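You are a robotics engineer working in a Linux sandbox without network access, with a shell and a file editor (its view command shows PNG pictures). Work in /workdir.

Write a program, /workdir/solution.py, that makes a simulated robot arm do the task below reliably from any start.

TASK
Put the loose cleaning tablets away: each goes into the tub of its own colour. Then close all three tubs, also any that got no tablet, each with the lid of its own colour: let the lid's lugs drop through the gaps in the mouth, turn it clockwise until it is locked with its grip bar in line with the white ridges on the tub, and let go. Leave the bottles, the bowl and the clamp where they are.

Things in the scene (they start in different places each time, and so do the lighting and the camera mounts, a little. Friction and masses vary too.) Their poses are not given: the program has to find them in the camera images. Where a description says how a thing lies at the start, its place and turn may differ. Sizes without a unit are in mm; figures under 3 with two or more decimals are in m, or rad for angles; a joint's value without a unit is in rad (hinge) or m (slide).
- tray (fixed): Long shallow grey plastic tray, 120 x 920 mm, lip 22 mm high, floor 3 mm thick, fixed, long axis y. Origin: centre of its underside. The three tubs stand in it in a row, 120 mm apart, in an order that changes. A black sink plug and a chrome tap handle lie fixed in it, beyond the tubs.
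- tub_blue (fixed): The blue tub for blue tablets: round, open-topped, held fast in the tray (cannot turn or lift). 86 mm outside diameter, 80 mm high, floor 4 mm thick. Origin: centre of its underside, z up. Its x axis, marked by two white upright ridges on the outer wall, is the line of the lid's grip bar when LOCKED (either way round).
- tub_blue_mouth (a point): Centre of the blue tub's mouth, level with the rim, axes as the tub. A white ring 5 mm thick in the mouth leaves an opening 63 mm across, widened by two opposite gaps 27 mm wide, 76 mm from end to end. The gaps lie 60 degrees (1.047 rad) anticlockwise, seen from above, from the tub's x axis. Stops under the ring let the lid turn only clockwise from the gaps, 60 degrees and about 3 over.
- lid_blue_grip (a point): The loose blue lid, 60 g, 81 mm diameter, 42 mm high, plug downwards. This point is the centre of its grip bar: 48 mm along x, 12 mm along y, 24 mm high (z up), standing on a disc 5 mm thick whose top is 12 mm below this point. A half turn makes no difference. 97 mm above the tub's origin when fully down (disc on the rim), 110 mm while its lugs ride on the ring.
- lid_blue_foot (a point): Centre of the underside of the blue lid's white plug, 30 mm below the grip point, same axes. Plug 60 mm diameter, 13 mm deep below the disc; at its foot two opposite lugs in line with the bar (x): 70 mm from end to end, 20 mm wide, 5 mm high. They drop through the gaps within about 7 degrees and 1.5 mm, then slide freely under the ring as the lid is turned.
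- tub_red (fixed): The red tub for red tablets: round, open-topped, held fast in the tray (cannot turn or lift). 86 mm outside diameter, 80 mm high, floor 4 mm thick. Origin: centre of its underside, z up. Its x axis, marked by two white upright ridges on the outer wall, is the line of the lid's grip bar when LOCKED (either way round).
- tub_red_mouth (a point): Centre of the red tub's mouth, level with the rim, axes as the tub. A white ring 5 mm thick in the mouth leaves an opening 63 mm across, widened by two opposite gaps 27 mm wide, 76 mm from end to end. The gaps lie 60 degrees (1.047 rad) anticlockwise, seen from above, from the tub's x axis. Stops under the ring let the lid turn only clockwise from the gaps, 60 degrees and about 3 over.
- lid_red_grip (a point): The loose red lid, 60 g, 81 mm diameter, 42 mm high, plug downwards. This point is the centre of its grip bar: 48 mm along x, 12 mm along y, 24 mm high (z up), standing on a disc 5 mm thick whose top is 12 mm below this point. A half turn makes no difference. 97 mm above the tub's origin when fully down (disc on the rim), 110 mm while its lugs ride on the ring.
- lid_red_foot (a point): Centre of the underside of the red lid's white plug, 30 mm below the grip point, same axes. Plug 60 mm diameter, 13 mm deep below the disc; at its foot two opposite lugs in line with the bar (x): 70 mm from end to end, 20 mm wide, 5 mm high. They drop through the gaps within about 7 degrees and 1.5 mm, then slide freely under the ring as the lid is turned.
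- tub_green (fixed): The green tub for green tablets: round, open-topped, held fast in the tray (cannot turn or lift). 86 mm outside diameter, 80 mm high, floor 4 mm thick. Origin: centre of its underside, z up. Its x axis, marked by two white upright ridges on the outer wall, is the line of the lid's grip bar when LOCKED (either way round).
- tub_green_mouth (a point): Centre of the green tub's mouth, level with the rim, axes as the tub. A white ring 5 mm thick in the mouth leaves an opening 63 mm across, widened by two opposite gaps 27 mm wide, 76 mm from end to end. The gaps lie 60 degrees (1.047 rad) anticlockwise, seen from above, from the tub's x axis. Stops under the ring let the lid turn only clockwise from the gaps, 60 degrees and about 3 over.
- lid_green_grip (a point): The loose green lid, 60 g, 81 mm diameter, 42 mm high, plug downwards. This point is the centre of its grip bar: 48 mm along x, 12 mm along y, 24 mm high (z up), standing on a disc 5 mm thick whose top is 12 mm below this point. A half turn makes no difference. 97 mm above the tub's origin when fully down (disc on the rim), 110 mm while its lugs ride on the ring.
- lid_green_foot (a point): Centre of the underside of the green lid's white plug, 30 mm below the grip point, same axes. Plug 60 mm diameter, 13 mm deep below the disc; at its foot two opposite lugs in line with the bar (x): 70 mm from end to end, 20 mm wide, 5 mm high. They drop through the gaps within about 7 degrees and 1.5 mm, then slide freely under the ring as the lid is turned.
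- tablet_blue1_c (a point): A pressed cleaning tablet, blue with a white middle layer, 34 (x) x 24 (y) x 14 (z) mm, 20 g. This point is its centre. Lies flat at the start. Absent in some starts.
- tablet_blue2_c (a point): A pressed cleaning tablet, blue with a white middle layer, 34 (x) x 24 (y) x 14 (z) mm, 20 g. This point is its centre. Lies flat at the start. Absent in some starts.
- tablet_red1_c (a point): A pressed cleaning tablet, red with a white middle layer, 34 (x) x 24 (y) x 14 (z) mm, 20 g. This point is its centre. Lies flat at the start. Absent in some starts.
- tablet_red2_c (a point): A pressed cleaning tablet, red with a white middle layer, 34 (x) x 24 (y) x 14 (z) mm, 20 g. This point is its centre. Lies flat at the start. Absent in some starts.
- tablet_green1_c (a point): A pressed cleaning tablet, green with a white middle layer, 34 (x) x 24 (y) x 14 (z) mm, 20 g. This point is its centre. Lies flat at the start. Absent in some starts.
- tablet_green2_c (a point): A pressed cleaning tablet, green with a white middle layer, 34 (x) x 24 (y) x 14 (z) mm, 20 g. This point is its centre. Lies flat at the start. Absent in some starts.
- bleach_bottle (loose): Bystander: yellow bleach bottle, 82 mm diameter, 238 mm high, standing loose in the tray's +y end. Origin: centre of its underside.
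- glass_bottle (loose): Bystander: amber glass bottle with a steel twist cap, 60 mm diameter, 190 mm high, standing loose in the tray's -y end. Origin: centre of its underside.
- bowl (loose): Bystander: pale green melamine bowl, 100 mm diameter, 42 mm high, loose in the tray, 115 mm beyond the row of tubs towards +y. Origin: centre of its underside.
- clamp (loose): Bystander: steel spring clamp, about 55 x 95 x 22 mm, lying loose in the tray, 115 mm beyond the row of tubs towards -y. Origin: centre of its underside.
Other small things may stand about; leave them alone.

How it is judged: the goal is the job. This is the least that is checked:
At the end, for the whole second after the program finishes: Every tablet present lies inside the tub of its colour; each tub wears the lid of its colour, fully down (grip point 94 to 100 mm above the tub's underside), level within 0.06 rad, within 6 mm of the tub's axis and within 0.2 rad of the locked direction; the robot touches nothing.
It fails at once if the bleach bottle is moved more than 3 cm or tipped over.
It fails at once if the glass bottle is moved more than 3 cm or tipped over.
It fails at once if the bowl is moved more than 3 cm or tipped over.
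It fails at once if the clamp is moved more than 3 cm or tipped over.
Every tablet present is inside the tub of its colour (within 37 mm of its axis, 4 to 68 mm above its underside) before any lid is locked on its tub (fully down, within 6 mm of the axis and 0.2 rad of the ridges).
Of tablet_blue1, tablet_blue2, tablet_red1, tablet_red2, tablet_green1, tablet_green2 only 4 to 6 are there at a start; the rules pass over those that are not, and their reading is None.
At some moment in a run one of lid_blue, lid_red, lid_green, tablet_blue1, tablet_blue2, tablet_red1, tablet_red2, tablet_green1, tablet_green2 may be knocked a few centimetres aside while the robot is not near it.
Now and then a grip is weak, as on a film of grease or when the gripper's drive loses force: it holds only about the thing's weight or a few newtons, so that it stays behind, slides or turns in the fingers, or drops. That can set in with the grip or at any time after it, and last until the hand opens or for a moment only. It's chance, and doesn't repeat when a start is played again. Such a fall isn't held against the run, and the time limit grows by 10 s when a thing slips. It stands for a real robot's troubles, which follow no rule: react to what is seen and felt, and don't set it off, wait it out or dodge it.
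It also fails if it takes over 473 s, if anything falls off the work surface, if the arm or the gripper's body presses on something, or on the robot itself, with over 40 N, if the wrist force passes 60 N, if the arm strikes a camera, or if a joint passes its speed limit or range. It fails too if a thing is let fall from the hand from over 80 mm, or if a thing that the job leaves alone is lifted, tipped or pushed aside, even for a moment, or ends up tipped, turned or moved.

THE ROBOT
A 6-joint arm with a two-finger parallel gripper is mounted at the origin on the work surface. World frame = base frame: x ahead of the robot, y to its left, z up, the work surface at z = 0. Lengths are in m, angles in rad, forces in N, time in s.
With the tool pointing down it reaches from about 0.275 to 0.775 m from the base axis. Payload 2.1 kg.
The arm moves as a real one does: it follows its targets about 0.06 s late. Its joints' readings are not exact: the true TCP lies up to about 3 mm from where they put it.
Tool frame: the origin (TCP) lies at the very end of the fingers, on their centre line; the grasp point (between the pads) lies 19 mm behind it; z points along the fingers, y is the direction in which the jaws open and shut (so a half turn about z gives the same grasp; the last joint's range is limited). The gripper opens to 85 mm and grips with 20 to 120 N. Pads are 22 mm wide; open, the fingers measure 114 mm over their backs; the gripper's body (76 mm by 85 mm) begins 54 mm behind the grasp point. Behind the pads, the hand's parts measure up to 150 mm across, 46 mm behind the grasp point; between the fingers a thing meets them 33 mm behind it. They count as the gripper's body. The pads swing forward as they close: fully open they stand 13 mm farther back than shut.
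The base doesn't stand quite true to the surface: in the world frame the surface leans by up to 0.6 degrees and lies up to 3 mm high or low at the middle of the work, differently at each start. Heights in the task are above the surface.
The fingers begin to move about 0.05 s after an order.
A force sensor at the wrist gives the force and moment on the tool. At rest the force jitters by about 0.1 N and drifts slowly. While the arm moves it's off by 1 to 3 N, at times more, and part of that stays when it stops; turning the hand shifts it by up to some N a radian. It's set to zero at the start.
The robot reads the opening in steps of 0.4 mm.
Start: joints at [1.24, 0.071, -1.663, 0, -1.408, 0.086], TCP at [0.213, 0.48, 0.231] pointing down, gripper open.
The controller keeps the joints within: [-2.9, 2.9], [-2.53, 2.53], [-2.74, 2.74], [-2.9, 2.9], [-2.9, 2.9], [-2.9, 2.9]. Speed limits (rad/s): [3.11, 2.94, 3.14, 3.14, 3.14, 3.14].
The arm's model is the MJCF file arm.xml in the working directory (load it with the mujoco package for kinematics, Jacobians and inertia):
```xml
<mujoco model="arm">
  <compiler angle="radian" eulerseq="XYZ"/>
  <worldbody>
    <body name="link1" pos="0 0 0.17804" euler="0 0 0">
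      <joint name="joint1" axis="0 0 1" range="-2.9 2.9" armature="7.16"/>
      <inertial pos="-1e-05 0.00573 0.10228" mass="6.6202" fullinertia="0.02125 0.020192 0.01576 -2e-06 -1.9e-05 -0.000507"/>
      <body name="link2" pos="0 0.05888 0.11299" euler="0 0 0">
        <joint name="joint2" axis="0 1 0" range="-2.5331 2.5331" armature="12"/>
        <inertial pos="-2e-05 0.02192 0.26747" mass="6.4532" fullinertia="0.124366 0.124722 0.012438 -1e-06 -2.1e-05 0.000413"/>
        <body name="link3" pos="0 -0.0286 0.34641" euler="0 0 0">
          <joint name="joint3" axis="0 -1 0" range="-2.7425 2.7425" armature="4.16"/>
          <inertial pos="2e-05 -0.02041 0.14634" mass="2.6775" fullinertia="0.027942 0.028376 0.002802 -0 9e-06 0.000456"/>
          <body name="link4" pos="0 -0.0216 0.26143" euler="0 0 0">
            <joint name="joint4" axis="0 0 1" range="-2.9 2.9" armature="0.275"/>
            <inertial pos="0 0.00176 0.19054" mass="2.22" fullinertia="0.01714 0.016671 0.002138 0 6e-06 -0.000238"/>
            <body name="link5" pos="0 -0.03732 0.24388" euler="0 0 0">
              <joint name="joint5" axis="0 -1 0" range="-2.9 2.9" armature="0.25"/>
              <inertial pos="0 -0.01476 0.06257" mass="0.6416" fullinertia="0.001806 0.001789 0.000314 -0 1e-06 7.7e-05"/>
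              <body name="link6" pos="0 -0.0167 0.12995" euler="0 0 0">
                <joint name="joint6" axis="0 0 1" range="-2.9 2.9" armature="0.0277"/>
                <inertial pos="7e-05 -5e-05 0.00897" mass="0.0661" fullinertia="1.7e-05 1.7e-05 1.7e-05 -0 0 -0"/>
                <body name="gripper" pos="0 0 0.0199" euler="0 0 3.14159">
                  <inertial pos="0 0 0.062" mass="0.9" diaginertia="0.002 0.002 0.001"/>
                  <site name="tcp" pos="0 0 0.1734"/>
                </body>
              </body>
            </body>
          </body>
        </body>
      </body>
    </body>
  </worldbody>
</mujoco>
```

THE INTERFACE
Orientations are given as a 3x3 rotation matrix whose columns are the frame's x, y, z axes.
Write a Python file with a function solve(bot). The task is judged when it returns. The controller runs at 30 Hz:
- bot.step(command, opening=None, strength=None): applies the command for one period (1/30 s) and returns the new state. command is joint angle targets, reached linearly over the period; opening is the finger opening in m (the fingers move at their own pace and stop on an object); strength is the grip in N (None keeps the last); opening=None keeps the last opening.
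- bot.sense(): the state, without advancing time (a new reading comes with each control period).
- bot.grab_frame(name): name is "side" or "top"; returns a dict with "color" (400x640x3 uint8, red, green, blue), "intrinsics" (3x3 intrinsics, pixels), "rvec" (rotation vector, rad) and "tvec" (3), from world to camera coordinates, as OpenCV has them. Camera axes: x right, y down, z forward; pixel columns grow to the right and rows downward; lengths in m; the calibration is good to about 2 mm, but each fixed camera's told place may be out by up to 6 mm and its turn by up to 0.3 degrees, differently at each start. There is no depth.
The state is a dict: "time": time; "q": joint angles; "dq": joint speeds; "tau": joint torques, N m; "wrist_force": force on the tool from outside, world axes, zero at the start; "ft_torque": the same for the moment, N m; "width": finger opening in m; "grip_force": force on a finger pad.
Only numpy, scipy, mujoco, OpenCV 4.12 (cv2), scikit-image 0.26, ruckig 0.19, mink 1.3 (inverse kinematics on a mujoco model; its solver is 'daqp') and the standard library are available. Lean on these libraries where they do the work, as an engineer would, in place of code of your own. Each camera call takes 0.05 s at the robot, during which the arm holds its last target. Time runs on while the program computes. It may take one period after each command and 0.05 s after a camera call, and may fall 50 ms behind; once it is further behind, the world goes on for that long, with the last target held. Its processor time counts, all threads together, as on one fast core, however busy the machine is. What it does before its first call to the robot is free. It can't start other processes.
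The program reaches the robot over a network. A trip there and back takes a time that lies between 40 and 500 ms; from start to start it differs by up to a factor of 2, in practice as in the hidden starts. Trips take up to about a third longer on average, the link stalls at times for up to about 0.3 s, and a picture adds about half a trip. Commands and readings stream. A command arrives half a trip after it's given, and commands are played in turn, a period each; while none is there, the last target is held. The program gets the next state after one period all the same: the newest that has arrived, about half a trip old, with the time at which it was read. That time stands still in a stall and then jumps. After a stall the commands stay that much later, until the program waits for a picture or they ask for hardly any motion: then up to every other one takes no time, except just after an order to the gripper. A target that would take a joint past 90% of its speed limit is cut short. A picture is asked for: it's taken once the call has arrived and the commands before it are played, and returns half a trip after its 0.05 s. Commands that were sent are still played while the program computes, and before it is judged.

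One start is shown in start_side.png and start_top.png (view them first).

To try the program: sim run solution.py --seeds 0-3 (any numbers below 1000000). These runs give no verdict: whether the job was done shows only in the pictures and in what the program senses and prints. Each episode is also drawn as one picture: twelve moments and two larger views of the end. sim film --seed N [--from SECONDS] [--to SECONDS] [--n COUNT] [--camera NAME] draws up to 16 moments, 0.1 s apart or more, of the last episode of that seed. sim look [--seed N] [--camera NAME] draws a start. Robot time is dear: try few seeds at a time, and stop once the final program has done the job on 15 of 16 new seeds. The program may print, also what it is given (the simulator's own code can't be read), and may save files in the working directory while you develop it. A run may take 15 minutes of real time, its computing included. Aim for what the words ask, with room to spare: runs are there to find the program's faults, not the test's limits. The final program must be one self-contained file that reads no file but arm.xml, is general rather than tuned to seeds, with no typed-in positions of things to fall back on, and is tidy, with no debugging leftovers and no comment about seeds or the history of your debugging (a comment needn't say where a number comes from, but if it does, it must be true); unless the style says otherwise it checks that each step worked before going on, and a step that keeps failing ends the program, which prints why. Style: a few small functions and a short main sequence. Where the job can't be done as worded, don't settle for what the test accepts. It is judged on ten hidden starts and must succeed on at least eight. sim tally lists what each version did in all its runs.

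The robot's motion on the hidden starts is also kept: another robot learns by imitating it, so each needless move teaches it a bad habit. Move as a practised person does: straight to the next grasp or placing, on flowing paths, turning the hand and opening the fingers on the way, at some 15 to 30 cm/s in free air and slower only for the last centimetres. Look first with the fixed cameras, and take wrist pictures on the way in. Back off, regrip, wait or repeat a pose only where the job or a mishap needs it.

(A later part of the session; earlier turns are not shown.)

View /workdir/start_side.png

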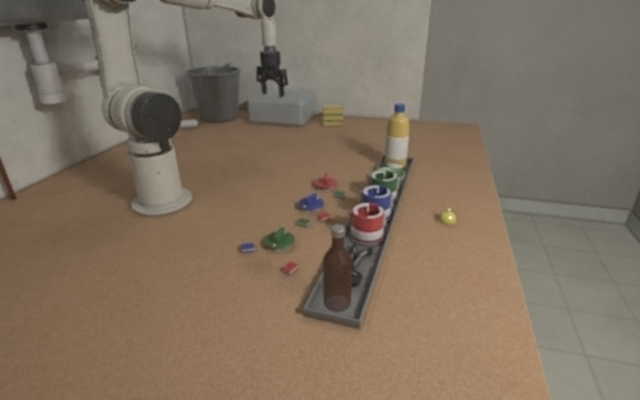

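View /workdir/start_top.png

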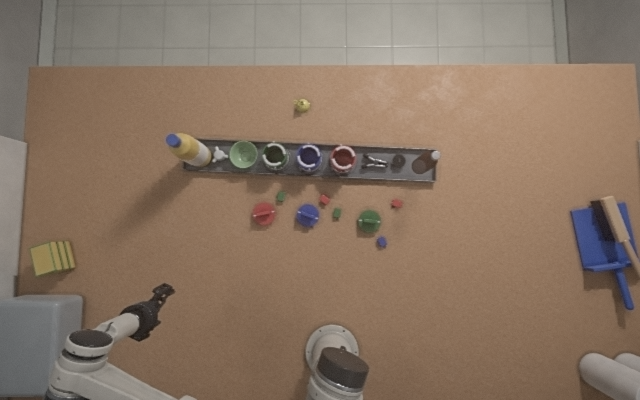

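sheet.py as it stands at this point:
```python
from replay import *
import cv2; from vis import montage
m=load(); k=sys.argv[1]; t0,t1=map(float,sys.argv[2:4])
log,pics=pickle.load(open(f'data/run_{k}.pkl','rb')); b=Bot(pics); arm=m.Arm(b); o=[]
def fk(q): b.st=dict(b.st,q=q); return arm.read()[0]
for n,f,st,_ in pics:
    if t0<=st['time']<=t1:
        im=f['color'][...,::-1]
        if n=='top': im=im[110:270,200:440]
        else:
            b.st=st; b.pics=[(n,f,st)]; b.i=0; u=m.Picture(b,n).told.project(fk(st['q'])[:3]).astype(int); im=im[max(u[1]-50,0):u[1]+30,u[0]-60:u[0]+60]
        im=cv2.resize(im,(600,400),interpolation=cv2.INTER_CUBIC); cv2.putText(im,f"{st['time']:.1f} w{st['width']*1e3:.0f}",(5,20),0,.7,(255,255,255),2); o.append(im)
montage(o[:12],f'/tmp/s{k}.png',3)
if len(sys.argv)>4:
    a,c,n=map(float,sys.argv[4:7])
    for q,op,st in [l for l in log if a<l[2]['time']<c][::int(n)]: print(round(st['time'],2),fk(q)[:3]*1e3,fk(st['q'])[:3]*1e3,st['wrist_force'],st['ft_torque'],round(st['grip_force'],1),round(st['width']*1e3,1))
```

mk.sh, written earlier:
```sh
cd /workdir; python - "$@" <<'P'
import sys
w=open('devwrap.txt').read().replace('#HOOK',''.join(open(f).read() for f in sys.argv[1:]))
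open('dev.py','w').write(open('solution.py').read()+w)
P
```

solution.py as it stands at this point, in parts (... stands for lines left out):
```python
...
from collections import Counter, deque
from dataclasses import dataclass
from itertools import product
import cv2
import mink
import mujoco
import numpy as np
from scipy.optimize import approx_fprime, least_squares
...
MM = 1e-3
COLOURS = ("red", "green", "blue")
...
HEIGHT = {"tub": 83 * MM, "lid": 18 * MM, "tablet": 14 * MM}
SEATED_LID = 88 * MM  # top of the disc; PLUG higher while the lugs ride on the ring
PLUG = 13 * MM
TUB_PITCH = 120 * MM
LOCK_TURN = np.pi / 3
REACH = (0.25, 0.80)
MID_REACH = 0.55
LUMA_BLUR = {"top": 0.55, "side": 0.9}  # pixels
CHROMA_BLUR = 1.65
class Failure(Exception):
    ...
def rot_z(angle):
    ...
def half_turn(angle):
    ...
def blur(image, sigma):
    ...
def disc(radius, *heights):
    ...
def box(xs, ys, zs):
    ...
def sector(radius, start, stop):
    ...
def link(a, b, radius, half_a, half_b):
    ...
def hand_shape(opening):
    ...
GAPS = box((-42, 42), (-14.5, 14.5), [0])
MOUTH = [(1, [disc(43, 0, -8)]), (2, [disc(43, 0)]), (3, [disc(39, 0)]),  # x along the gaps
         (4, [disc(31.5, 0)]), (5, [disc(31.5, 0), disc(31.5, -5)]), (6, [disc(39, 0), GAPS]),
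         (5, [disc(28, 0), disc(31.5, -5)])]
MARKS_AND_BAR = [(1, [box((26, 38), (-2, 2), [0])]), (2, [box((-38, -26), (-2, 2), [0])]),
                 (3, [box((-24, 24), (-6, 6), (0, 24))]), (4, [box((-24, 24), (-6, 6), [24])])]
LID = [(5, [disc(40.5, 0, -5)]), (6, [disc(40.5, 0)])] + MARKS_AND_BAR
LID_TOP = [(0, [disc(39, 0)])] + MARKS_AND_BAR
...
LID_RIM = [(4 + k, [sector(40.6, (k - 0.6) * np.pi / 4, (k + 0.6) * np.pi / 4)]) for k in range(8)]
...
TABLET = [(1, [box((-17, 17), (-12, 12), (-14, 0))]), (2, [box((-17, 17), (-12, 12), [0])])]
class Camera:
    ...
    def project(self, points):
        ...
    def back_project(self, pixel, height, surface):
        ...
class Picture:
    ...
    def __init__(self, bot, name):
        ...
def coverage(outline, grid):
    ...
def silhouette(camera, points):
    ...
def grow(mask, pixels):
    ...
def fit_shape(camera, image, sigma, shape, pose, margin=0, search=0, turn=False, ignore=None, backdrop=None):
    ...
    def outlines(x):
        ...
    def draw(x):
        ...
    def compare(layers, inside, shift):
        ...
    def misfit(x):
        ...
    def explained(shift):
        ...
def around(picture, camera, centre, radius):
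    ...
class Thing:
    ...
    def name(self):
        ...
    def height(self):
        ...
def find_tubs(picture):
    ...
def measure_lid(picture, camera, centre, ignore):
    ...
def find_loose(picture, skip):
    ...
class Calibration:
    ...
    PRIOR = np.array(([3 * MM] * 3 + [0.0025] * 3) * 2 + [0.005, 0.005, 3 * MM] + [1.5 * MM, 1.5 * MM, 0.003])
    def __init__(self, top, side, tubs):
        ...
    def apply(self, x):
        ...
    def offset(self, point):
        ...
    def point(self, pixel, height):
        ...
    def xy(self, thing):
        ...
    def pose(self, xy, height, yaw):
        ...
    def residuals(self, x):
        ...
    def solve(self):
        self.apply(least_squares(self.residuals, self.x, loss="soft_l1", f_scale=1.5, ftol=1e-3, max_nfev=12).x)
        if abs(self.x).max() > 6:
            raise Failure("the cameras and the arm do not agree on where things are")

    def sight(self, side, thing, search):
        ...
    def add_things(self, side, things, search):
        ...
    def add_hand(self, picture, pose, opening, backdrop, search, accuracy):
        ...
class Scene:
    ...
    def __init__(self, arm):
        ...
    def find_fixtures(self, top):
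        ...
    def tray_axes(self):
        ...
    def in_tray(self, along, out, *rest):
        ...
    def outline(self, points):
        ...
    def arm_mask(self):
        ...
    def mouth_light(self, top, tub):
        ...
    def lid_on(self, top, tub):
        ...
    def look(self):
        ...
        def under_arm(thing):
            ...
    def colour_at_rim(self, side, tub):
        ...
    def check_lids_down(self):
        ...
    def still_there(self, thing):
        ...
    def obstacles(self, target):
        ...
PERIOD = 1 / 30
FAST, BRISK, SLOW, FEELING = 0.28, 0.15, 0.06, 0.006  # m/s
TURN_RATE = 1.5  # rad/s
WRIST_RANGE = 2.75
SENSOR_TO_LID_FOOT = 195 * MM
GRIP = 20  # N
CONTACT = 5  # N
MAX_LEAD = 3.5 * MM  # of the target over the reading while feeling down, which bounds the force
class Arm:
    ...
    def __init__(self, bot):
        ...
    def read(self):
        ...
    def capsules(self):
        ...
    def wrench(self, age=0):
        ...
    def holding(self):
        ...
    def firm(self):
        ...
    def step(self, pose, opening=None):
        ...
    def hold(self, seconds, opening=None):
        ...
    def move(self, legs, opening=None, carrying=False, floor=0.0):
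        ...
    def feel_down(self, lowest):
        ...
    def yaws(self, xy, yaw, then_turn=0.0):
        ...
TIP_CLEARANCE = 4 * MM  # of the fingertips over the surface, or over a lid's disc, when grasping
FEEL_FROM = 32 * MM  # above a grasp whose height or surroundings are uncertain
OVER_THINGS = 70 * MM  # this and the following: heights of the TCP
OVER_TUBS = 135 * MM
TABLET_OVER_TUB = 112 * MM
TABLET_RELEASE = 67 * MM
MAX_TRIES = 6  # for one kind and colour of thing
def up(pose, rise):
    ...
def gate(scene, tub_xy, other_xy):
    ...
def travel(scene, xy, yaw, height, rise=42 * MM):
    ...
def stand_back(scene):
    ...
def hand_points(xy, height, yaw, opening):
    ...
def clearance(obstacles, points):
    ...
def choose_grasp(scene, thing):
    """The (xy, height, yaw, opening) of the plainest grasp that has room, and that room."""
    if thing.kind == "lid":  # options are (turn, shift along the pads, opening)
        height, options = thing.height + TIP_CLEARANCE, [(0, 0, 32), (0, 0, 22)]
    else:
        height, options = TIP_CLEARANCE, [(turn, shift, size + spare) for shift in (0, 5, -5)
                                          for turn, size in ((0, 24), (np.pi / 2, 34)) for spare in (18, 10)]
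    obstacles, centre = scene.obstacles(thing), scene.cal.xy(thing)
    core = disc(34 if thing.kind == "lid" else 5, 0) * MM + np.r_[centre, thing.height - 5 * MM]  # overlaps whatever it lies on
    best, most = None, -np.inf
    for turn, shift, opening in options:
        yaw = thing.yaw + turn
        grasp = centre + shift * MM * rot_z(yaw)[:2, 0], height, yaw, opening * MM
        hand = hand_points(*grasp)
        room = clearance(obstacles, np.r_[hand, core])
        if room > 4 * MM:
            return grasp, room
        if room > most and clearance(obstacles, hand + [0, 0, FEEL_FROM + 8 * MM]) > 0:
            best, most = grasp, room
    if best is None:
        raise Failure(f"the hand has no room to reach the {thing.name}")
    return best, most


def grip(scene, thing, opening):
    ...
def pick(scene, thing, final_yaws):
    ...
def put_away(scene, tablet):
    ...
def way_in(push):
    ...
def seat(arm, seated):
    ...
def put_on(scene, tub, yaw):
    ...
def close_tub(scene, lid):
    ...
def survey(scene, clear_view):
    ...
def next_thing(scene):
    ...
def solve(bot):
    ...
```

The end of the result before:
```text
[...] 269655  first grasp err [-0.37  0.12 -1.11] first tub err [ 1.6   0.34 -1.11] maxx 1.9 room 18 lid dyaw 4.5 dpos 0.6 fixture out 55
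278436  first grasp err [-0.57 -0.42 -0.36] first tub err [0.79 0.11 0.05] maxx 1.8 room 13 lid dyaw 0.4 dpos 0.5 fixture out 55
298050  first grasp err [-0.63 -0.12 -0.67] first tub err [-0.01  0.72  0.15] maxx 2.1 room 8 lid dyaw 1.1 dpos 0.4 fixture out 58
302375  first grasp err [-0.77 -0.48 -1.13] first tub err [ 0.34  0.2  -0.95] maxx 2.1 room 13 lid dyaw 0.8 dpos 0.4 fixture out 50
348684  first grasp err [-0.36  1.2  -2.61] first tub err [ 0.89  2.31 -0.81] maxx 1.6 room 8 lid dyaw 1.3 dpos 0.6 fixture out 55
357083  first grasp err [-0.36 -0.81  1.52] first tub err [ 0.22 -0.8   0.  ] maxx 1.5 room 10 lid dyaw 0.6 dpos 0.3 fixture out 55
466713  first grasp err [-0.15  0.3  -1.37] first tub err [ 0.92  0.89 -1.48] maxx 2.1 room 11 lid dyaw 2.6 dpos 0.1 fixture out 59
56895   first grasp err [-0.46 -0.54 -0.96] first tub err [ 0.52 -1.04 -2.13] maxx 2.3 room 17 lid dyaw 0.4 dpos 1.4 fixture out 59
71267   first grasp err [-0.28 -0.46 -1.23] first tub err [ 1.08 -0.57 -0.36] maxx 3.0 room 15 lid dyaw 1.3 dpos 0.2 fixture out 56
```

```bash
cd /workdir; python - <<'E'
s=open('solution.py').read()
a='''    core = disc(34 if thing.kind == "lid" else 5, 0) * MM + np.r_[centre, thing.height - 5 * MM]  # overlaps whatever it lies on
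'''
assert a in s
s=s.replace(a,'''    # The thing's own core counts too: it has no room if it has come to lie on something else.
    core = disc(34 if thing.kind == "lid" else 5, 0) * MM + np.r_[centre, thing.height - 5 * MM]
''').replace('.max() > 6:','.max() > 8:')
open('solution.py','w').write(s)
E
cat > inj2.txt <<'E'
_pa=put_away; _k=[0]
def put_away(sc,t):
    _k[0]+=1; arm=sc.arm
    if _k[0]>2: return _pa(sc,t)
    g=pick(sc,t,arm.yaws(sc.cal.xy(t),t.yaw))
    if g is None: return False
    if _k[0]==1:
        print('    INJECT tablet at lip'); xy=sc.in_tray(0.02,.075); ax=sc.tray_axes()[1][1]; y=min(arm.yaws(xy,np.arctan2(ax[1],ax[0])),key=lambda y:abs(y-arm.pose[3])); xy=sc.in_tray(0.02,.080)
        arm.move(travel(sc,xy,y,.07)+[(sc.cal.pose(xy,.008,y),.06)]); arm.hold(.3,.034)
    else:
        print('    INJECT tumble'); p=arm.pose.copy(); arm.move([(up(p,.062),.15)])
        for i in range(20): arm.step(arm.pose+[-.006*min(i/4,1,(20-i)/4),0,0,0],.045 if i>6 else None)
    return False
_ct=close_tub; _j=[0]
def close_tub(sc,t):
    _j[0]+=1; arm=sc.arm
    if _j[0]>1: return _ct(sc,t)
    g=pick(sc,t,arm.yaws(sc.cal.xy(t),t.yaw))
    if g is None: return False
    print('    INJECT lid on lid'); o=next(x for x in sc.loose if x is not t); xy=sc.cal.xy(o)+.06*rot_z(o.yaw)[:2,1]*(1 if rot_z(o.yaw)[0,1]<0 else -1)
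    arm.move(travel(sc,xy,arm.pose[3],.09,.068)+[(sc.cal.pose(xy,.05,arm.pose[3]),.06)]); arm.hold(.3,.034); return False
E
sh mk.sh inj2.txt; sim run dev.py --seeds 27; python sheet.py 164262 0 75 >/dev/null; sed -n '/^    def tray_axes/,$p' solution.py
```

```text
seed 27: ran (106.99 s, 2.02 s of it while the program computed)
  peaks (forces smoothed over 0.04 s; joint_speed as a share of its limit): {'wrist_N': 32.5, 'joint_speed': 0.54}
  printed:
       6.0     INJECT tablet at lip
       8.5 green tablet: moved, missed or slipped; looking again
      10.4     stand_back .
      11.6     MOVED green tablet 107 mm to [ 0.51 -0.01] False
      14.4     INJECT tumble
      15.9 red tablet: moved, missed or slipped; looking again
      16.9     stand_back .
      17.9     MOVED red tablet 33 mm to [ 0.38 -0.22] False
      23.6 red tablet: done
      24.6     choose_grasp green tablet room 4.8 open 42 hidden False on_tub False
      28.1     WEAK 0.7
      31.9 green tablet: done
      39.3 green tablet: done
      41.3     choose_grasp blue tablet room 32.9 open 42 hidden True on_tub False
      47.3 blue tablet: done
      51.8     INJECT lid on lid
      55.6 green lid: moved, missed or slipped; looking again
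      56.8     stand_back .
      57.9     MOVED green lid 546 mm to [0.4  0.22] False
      57.9     choose_grasp blue lid room -10.2 open 32 hidden False on_tub False
      74.8     seat z error -0.4 side force before [-0.16  0.42]
      76.3 blue lid: done
      77.4     MOVED green lid 7 mm to [0.4  0.23] False
      87.9     seat z error -0.1 side force before [0.11 0.37]
      89.4 green lid: done
      99.9     seat z error 0.9 side force before [-0.18  0.12]
     101.4 red lid: done
     103.3     stand_back .
     105.3     lids down check []
     105.3 the tablets are put away and all three lids are locked
    log 164262
seed 27 drawn, picture: /workdir/pics/film_34_27.png
1 run
    def tray_axes(self):
        """The middle tub, and as rows the directions along the tray (+y) and out of it towards the robot."""
        left, middle, right = self.cal.point(self.cal.tub_pixels, HEIGHT["tub"])[:, :2]
        along = (left - right) / np.linalg.norm(left - right)
        return middle, np.array([along, [-along[1], along[0]]])

    def in_tray(self, along, out, *rest):
        middle, axes = self.tray_axes()
        return np.r_[middle + np.array([along, out]) @ axes, rest]

    def outline(self, points):
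        return silhouette(self.cal.cameras["top"], np.array(points))

    def arm_mask(self):
        balls = (np.vstack([centre + disc(radius, -radius / 2, radius / 2) * MM for centre in ends])
                 for *ends, radius in self.arm.capsules())
        return np.any([self.outline(points) for points in balls], axis=0)

    def mouth_light(self, top, tub):
        return np.median(around(top, self.cal.cameras["top"], self.cal.point(tub.pixel, tub.height), 35 * MM)[1])

    def lid_on(self, top, tub):
        """The lid that covers the tub's white ring, if one does."""
        if self.mouth_light(top, tub) > 0.55 * self.ring_light[tub.colour]:
            return None
        pixel, yaw = measure_lid(top, self.cal.cameras["top"], np.r_[self.cal.xy(tub), SEATED_LID], None)
        return Thing("lid", tub.colour, pixel, yaw, on_tub=True)

    def look(self):
        """Update the things from a top picture; returns the names of those that have gone missing."""
        top = Picture(self.arm.bot, "top")
        arm = self.arm_mask()

        def under_arm(thing):
            return arm[cv2.circle(np.zeros(arm.shape, np.uint8), thing.pixel.astype(int).tolist(),
                                  8 if thing.kind == "tablet" else 15, 1, -1) > 0].any()

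        seen = find_loose(top, self.fixtures | arm)
        for colour, tub in self.tubs.items():
            if colour in self.locked or under_arm(tub):
                continue
            lid = self.lid_on(top, tub)
            if lid and colour in self.turned and abs(half_turn(lid.yaw - tub.yaw + LOCK_TURN)) < 0.12:
                self.locked[colour] = lid
            elif lid:
                seen.append(lid)
            self.turned.discard(colour)
        expected = [thing.name for thing in self.loose if thing.kind == "tablet"]
        expected += [f"{colour} lid" for colour in COLOURS if colour not in {*self.turned, *self.locked}]
        missing = Counter(expected) - Counter(thing.name for thing in seen)
        for thing in self.loose:
            if missing[thing.name] and under_arm(thing):
                missing[thing.name] -= 1
                thing.hidden = True
                seen.append(thing)
        if not +missing:
            self.loose = seen
        return list(+missing)

    def colour_at_rim(self, side, tub):
        """The strength of colour at the front of the rim, as a share of the lid's: low if the white plug shows."""
        camera, centre = self.cal.cameras["side"], self.cal.point(tub.pixel, tub.height)
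        facing = rot_z(np.arctan2(*(camera.eye - centre)[1::-1])).T * MM
        rim, lid = (np.median(side.hue.sum(2)[silhouette(camera, centre + box(xs, (-18, 18), [z]) @ facing)])
                    for xs, z in (((26, 33), 1), ((0, 12), 18)))
        return rim / lid

    def check_lids_down(self):
        """Take back as loose any lid that the side camera shows to be riding on the ring."""
        side = Picture(self.arm.bot, "side")
        self.loose = [self.locked.pop(colour) for colour, tub in self.tubs.items()
                      if self.colour_at_rim(side, tub) < 0.48]

    def still_there(self, thing):
        """Check with the side camera on a thing that the arm hides from the top one."""
        pixel, error = self.cal.sight(Picture(self.arm.bot, "side"), thing, search=0)
        expected = self.cal.cameras["side"].project(self.cal.point(thing.pixel, thing.height))
        return error < 0.3 and np.linalg.norm(pixel - expected) < 1.2

    def obstacles(self, target):
        """What the hand must keep clear of, as upright capsules (end, end, radius, height)."""
        capsules = [(self.in_tray(-0.46, out), self.in_tray(0.46, out), 2 * MM, 22 * MM) for out in (-0.058, 0.058)]
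        for sign, radius, height in ((1, 0.05, 0.045), (-1, 0.045, 0.025)):  # bowl and clamp, then the bottles
            capsules += [(self.in_tray(sign * 0.22, 0), self.in_tray(sign * 0.35, 0), radius, height),
                         (self.in_tray(sign * 0.38, 0), self.in_tray(sign * 0.43, 0), 0.045, 0.24)]
        for thing in [*self.tubs.values(), *self.loose]:
            xy, direction = self.cal.xy(thing), rot_z(thing.yaw)[:2, 0]
            sizes = {"tub": [(0, 45, 88)], "lid": [(0, 40.5, 18), (19, 7, 42)], "tablet": [(7, 13.5, 14)]}[thing.kind]
            capsules += [(xy - half * MM * direction, xy + half * MM * direction, radius * MM, height * MM)
                         for half, radius, height in sizes if thing is not target]
        return capsules


# ---------------------------------------------------------------- the arm

PERIOD = 1 / 30
FAST, BRISK, SLOW, FEELING = 0.28, 0.15, 0.06, 0.006  # m/s
TURN_RATE = 1.5  # rad/s
WRIST_RANGE = 2.75
SENSOR_TO_LID_FOOT = 195 * MM
GRIP = 20  # N
CONTACT = 5  # N
MAX_LEAD = 3.5 * MM  # of the target over the reading while feeling down, which bounds the force


class Arm:
    """Smooth tool-down motion through waypoints, over a link that answers late."""

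    def __init__(self, bot):
        self.bot = bot
        self.model = mujoco.MjModel.from_xml_path("arm.xml")
        self.data = mujoco.MjData(self.model)
        self.goal = mink.FrameTask("tcp", "site", position_cost=1.0, orientation_cost=0.3)
        self.target = mink.Configuration(self.model, np.array(bot.sense()["q"]))
        self.pose = self.read()[0]
        self.wrenches = deque(maxlen=30)

    def read(self):
        """The pose and the finger opening in the newest reading."""
        state = self.bot.sense()
        self.data.qpos[:] = state["q"]
        mujoco.mj_kinematics(self.model, self.data)
        axes = self.data.site_xmat[0]
        return np.r_[self.data.site_xpos[0], np.arctan2(axes[3], axes[0])], state["width"]

    def capsules(self):
        """(end, end, radius in mm) around the arm's links and joint housings, as last read."""
        tcp = self.read()[0][:3]
        shoulder, elbow, forearm, wrist = self.data.xpos[2:6]
        left = self.data.xmat[2].reshape(3, 3)[:, 1]
        return [(shoulder, elbow + 0.05 * left, 75), (elbow - 0.01 * left, elbow + 0.09 * left, 70),
                (elbow - 0.02 * left, forearm, 45), (forearm, wrist + 0.04 * left, 45),
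                (wrist, wrist + 0.07 * left, 45), (wrist, tcp, 45), (tcp + [0, 0, 0.05], tcp + [0, 0, 0.1], 68)]

    def wrench(self, age=0):
        """Force and moment, averaged over the four readings that came `age` periods ago."""
        return np.mean(list(self.wrenches)[-4 - age:][:4], axis=0)

    def holding(self):
        return self.bot.sense()["width"] > 6 * MM

    def firm(self):
        return self.bot.sense()["grip_force"] > GRIP / 2

    def step(self, pose, opening=None):
        rotation = mink.SO3.from_matrix(rot_z(pose[3]) @ np.diag([1.0, -1, -1]))
        self.goal.set_target(mink.SE3.from_rotation_and_translation(rotation, pose[:3]))
        for _ in range(2):
            self.target.integrate_inplace(mink.solve_ik(self.target, [self.goal], 1.0, "daqp", 1e-8, limits=[]), 1.0)
        self.pose = np.array(pose)
        state = self.bot.step(self.target.q, opening, GRIP)
        self.wrenches.append(np.r_[state["wrist_force"], state["ft_torque"]])

    def hold(self, seconds, opening=None):
        for _ in range(round(seconds / PERIOD)):
            self.step(self.pose, opening)

    def move(self, legs, opening=None, carrying=False, floor=0.0):
        """Follow (pose, speed) legs with rounded corners; the opening is set after the first leg.

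        When carrying, brakes and returns False if the fingers come up empty; once the grip has been
        felt to weaken the load may hang low, so the hand comes down no farther than z = `floor`.
        """
        poses, times = [self.pose], [0]
        for pose, speed in legs:
            change = pose - poses[-1]
            times.append(times[-1] + max(np.linalg.norm(change[:3]) / speed, abs(change[3]) / TURN_RATE, 1e-3))
            poses.append(pose)
        window = np.hanning(15)[1:-1]
        clock = np.arange(2 - len(window), times[-1] / PERIOD + len(window)) * PERIOD
        path = np.array([np.convolve(np.interp(clock, times, axis), window / window.sum(), "valid")
                         for axis in np.transpose(poses)]).T
        weakened = False
        for i, pose in enumerate(path):
            weakened |= carrying and not self.firm()
            if weakened and pose[2] < floor <= self.pose[2]:
                pose[2] = floor
            velocity = pose - self.pose
            self.step(pose, opening if (i - len(window) / 2) * PERIOD > times[1] or len(legs) == 1 else None)
            if carrying and not self.holding():
                for share in np.linspace(0.9, 0.1, 8):
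                    self.step(self.pose + share * velocity)
                return False
        return True

    def feel_down(self, lowest):
        """Go down slowly until something is felt. Returns the pose read then, or None at `lowest`."""
        for _ in range(round(((self.pose[2] - lowest) / FEELING * 2 + 1.5) / PERIOD)):
            read = self.read()[0]
            if self.wrenches[-1][2] > CONTACT + min(self.wrench(age=12)[2], CONTACT):
                return read
            if read[2] < lowest + 0.7 * MM:
                break
            z = max(self.pose[2] - FEELING * PERIOD, min(self.pose[2], read[2] - MAX_LEAD), lowest)
            self.step(np.r_[self.pose[:2], z, self.pose[3]])
        return None

    def yaws(self, xy, yaw, then_turn=0.0):
        """The half turns of this grasp that the last joint allows at xy, leaving room for a clockwise turn."""
        neutral = self.pose[3] + self.target.q[5] + np.arctan2(xy[1], xy[0]) - np.arctan2(self.pose[1], self.pose[0])
        turns = half_turn(yaw - neutral) + np.pi * np.array([-1, 0, 1])
        return [neutral + turn for turn in turns if then_turn - WRIST_RANGE < turn < WRIST_RANGE]


# ---------------------------------------------------------------- the job

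TIP_CLEARANCE = 4 * MM  # of the fingertips over the surface, or over a lid's disc, when grasping
FEEL_FROM = 32 * MM  # above a grasp whose height or surroundings are uncertain
OVER_THINGS = 70 * MM  # this and the following: heights of the TCP
OVER_TUBS = 135 * MM
TABLET_OVER_TUB = 112 * MM
TABLET_RELEASE = 67 * MM
MAX_TRIES = 6  # for one kind and colour of thing


def up(pose, rise):
    return pose + [0, 0, rise, 0]


def gate(scene, tub_xy, other_xy):
    """Where the way between a tub and another place passes in front of the tray, clear of its other things."""
    axes = scene.tray_axes()[1]
    along, out = axes @ (other_xy - tub_xy)
    return tub_xy + np.array([np.clip(along * 0.125 / max(out, 0.01), -0.1, 0.1), 0.125]) @ axes


def travel(scene, xy, yaw, height, rise=42 * MM):
    """Legs that rise clear and lead to a height over xy, going in and out of the tray by way of the gates."""
    arm, cal = scene.arm, scene.cal
    middle, axes = scene.tray_axes()
    here = arm.pose[:2] + cal.offset(arm.pose)[:2]
    now = arm.pose[2] - cal.pose(here, 0, 0)[2]
    clear = max(now, np.clip(now + rise, OVER_THINGS, OVER_TUBS))
    leaving, entering = ((p - middle) @ axes[1] < 0.07 for p in (here, xy))
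    points = [(here, clear), (xy, height)]
    if leaving != entering:
        tub, other = (here, xy) if leaving else (xy, here)
        if (other - middle) @ axes[1] > 0.125 or abs((other - tub) @ axes[0]) > 0.1:
            points.insert(1, (gate(scene, tub, other), clear if leaving else height))
        else:
            points[0 if entering else 1] = (other, max(clear, height))
    lengths = np.cumsum([0] + [np.linalg.norm(b[0] - a[0]) + 1e-6 for a, b in zip(points, points[1:])])
    yaws = arm.pose[3] + (yaw - arm.pose[3]) * lengths / lengths[-1]
    return [(cal.pose(*point, y), FAST if i else BRISK) for i, (point, y) in enumerate(zip(points, yaws))]


def stand_back(scene):
    """Draw the arm in, out of the top camera's view of the work."""
    x, y, _, yaw = scene.arm.pose
    bearing = np.copysign(0.6, y)
    legs = travel(scene, 0.32 * rot_z(bearing)[:2, 0], yaw + bearing - np.arctan2(y, x), OVER_TUBS)
    scene.arm.move(legs, opening=40 * MM)


def hand_points(xy, height, yaw, opening):
    pads = box((-11, 0, 11), np.outer((-1, 1), opening / MM / 2 + np.array([0, 9])).ravel(), (0, 10))
    return np.vstack([pads] + [solid for _, (solid,) in hand_shape(opening)]) * MM @ rot_z(yaw).T + np.r_[xy, height]


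def clearance(obstacles, points):
    """The least level distance from the points to any obstacle tall enough to meet them."""
    least = 1.0
    for a, b, radius, top in obstacles:
        p = points[points[:, 2] < top + 3 * MM, :2] - a
        nearest = np.clip(p @ (b - a) / ((b - a) @ (b - a) + 1e-12), 0, 1)[:, None] * (b - a)
        least = min(least, np.linalg.norm(p - nearest, axis=1).min(initial=1) - radius)
    return least


def choose_grasp(scene, thing):
    """The (xy, height, yaw, opening) of the plainest grasp that has room, and that room."""
    if thing.kind == "lid":  # options are (turn, shift along the pads, opening)
        height, options = thing.height + TIP_CLEARANCE, [(0, 0, 32), (0, 0, 22)]
    else:
        height, options = TIP_CLEARANCE, [(turn, shift, size + spare) for shift in (0, 5, -5)
                                          for turn, size in ((0, 24), (np.pi / 2, 34)) for spare in (18, 10)]
    obstacles, centre = scene.obstacles(thing), scene.cal.xy(thing)
    # The thing's own core counts too: it has no room if it has come to lie on something else.
    core = disc(34 if thing.kind == "lid" else 5, 0) * MM + np.r_[centre, thing.height - 5 * MM]
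    best, most = None, -np.inf
    for turn, shift, opening in options:
        yaw = thing.yaw + turn
        grasp = centre + shift * MM * rot_z(yaw)[:2, 0], height, yaw, opening * MM
        hand = hand_points(*grasp)
        room = clearance(obstacles, np.r_[hand, core])
        if room > 4 * MM:
            return grasp, room
        if room > most and clearance(obstacles, hand + [0, 0, FEEL_FROM + 8 * MM]) > 0:
            best, most = grasp, room
    if best is None:
        raise Failure(f"the hand has no room to reach the {thing.name}")
    return best, most


def grip(scene, thing, opening):
    """Close the fingers, once more if the grip is felt to be weak. The picture of the hand refines the calibration."""
    arm = scene.arm
    for _ in range(2):
        arm.hold(0.3, opening=0.0)
        side = Picture(arm.bot, "side")
        pose, width = arm.read()
        fits = 9 * MM < width < (17 * MM if thing.kind == "lid" else 38 * MM)
        if fits and arm.firm():
            scene.cal.add_hand(side, pose, width, scene.side.light, search=1, accuracy=0.18)
            return True
        arm.hold(0.3, opening)
        if not fits:
            break
    return False


def pick(scene, thing, final_yaws):
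    """Close the fingers on the thing, turned for the least turning on the way to it and on to its tub.

    Returns the height of the TCP and the yaw to arrive at the tub with, or None if the grasp missed.
    """
    arm, cal = scene.arm, scene.cal
    (xy, height, yaw, opening), room = choose_grasp(scene, thing)
    yaw, final_yaw = min(product(arm.yaws(xy, yaw, LOCK_TURN * thing.on_tub), final_yaws),
                         key=lambda pair: abs(pair[0] - arm.pose[3]) + abs(pair[1] - pair[0]))
    legs = travel(scene, xy, yaw, OVER_TUBS if thing.on_tub else OVER_THINGS)
    goal = cal.pose(xy, height, yaw)
    if thing.on_tub or room < 1 * MM:
        arm.move(legs + [(up(goal, 20 * MM if thing.on_tub else FEEL_FROM), SLOW)], opening)
        touch = arm.feel_down(goal[2] - 8 * MM * thing.on_tub)
        if touch is not None:
            height += touch[2] + TIP_CLEARANCE - goal[2]
            arm.move([(cal.pose(xy, height, yaw), SLOW)])
    else:
        arm.move(legs + [(up(goal, 20 * MM), BRISK), (goal, SLOW)], opening)
    return (height, final_yaw) if grip(scene, thing, opening) else None


def put_away(scene, tablet):
    """Take the tablet and let it go inside its tub, with the fingers' backs in the gaps."""
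    arm, cal, tub = scene.arm, scene.cal, scene.tubs[tablet.colour]
    grasp = pick(scene, tablet, arm.yaws(cal.xy(tub), tub.yaw + np.pi / 2))
    if grasp is None:
        return False
    width, xy, yaw = arm.read()[1], cal.xy(tub) + scene.aim, grasp[1]
    legs = travel(scene, xy, yaw, TABLET_OVER_TUB) + [(cal.pose(xy, TABLET_RELEASE, yaw), 0.08)]
    held = arm.move(legs, carrying=True)
    if held:
        arm.hold(0.2, width + 6 * MM)
    if held or np.linalg.norm(arm.pose[:2] - xy) < 30 * MM:  # lost at the mouth, it is in unless it is seen outside
        scene.loose.remove(tablet)
    return held


def way_in(push):
    """The level step towards the opening, from the wrench of the ring on a lid that has caught on it."""
    moment = push[3:] - np.cross([0, 0, -SENSOR_TO_LID_FOOT], push[:3])
    return np.array([moment[1], -moment[0]]) / np.hypot(*moment[:2]) * 1.6 * MM


def seat(arm, seated):
    """Lower the held lid until it is felt fully down. Returns the pose read there, or None.

    That is near z = `seated`, or higher if the lid has slid in the fingers; a plug that cannot
    be moved sideways is in the mouth however high the hand is.
    """
    for _ in range(6):
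        touch = arm.feel_down(seated - 8 * MM)
        if touch is None or not arm.holding():
            return None
        if touch[2] < seated + PLUG - 5.5 * MM:
            return np.r_[arm.pose[:2], touch[2:]]
        free = arm.wrench(age=12)
        arm.hold(0.2)
        raised = np.r_[arm.pose[:2], touch[2] + 2 * MM, arm.pose[3]]
        step = np.r_[way_in(arm.wrench() - free), 0, 0]
        arm.move([(raised, 0.03), (raised + step, 0.02)])
        for _ in range(30):
            if arm.read()[0][2] < touch[2] + 0.7 * MM:
                arm.hold(PERIOD)
        arm.hold(0.15)
        push = arm.wrench() - free
        if push[2] < CONTACT / 2 and push[:2] @ step[:2] < -3 * np.linalg.norm(step):
            return np.r_[raised[:2] - step[:2] / 2, touch[2:]]
    return None


def put_on(scene, tub, yaw):
    """Carry the held lid to the tub and seat it. Returns the pose to turn it at, or None."""
    arm, xy = scene.arm, scene.cal.xy(tub) + scene.aim
    seated = scene.cal.pose(xy, SEATED_LID + TIP_CLEARANCE, yaw)
    legs = travel(scene, xy, yaw, OVER_TUBS, rise=68 * MM)
    legs += [(up(seated, PLUG + 12 * MM), 0.1), (up(seated, PLUG + 2.5 * MM), 0.04)]
    if not arm.move(legs, carrying=True, floor=seated[2] + PLUG + 16 * MM):
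        return None
    touch = seat(arm, seated[2])
    if touch is None:
        arm.move([(np.r_[seated[:2], arm.read()[0][2] + 1 * MM, yaw], 0.02)])
        arm.hold(0.3, 30 * MM)
        return None
    scene.aim += np.clip(touch[:2] - seated[:2], -1.6 * MM, 1.6 * MM)
    return np.r_[touch[:2], touch[2] + 1 * MM, yaw]


def close_tub(scene, lid):
    """Take the lid, seat it unless it is found seated already, turn it to the ridges and let go."""
    arm, tub = scene.arm, scene.tubs[lid.colour]
    grasp = pick(scene, lid, arm.yaws(scene.cal.xy(tub), tub.yaw, LOCK_TURN))
    if grasp is None:
        return False
    height, yaw = grasp
    down = arm.pose if lid.on_tub and height < SEATED_LID + TIP_CLEARANCE + 3 * MM else put_on(scene, tub, yaw)
    if down is None:
        return False
    turn = half_turn(tub.yaw - LOCK_TURN / 2 - down[3]) - LOCK_TURN / 2
    arm.move([(down, 0.03), (down + [0, 0, 0, turn], 0.03)])
    arm.hold(0.25, 30 * MM)
    scene.loose.remove(lid)
    scene.turned.add(lid.colour)
    return True


def survey(scene, clear_view):
    """Bring the scene up to date, standing back if asked to or if something has gone from sight."""
    if clear_view or scene.look():
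        stand_back(scene)
        missing = scene.look()
        if missing:
            raise Failure(f"cannot find the {' and the '.join(missing)} any more")


def next_thing(scene):
    """Tablets, then a lid left lying on its tub, then the other lids; the nearest in plain view first."""
    if not scene.loose:
        if len(scene.locked) < len(COLOURS):
            raise Failure("cannot see that every lid is locked")
        scene.check_lids_down()
    return min(scene.loose, default=None, key=lambda thing: (
        thing.kind != "tablet", not thing.on_tub, thing.hidden,
        np.linalg.norm(scene.cal.xy(thing) - scene.arm.pose[:2])))


def solve(bot):
    try:
        scene, tries = Scene(Arm(bot)), Counter()
        while thing := next_thing(scene):
            tries[thing.name] += 1
            if tries[thing.name] > MAX_TRIES:
                raise Failure(f"too many failed tries with the {thing.name}")
            job = put_away if thing.kind == "tablet" else close_tub
            done = (not thing.hidden or scene.still_there(thing)) and job(scene, thing)
            print(f"{thing.name}: {'done' if done else 'moved, missed or slipped; looking again'}")
            survey(scene, clear_view=not done or not scene.loose)
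        print("the tablets are put away and all three lids are locked")
    except Failure as failure:
        print(f"stopped: {failure}")
```

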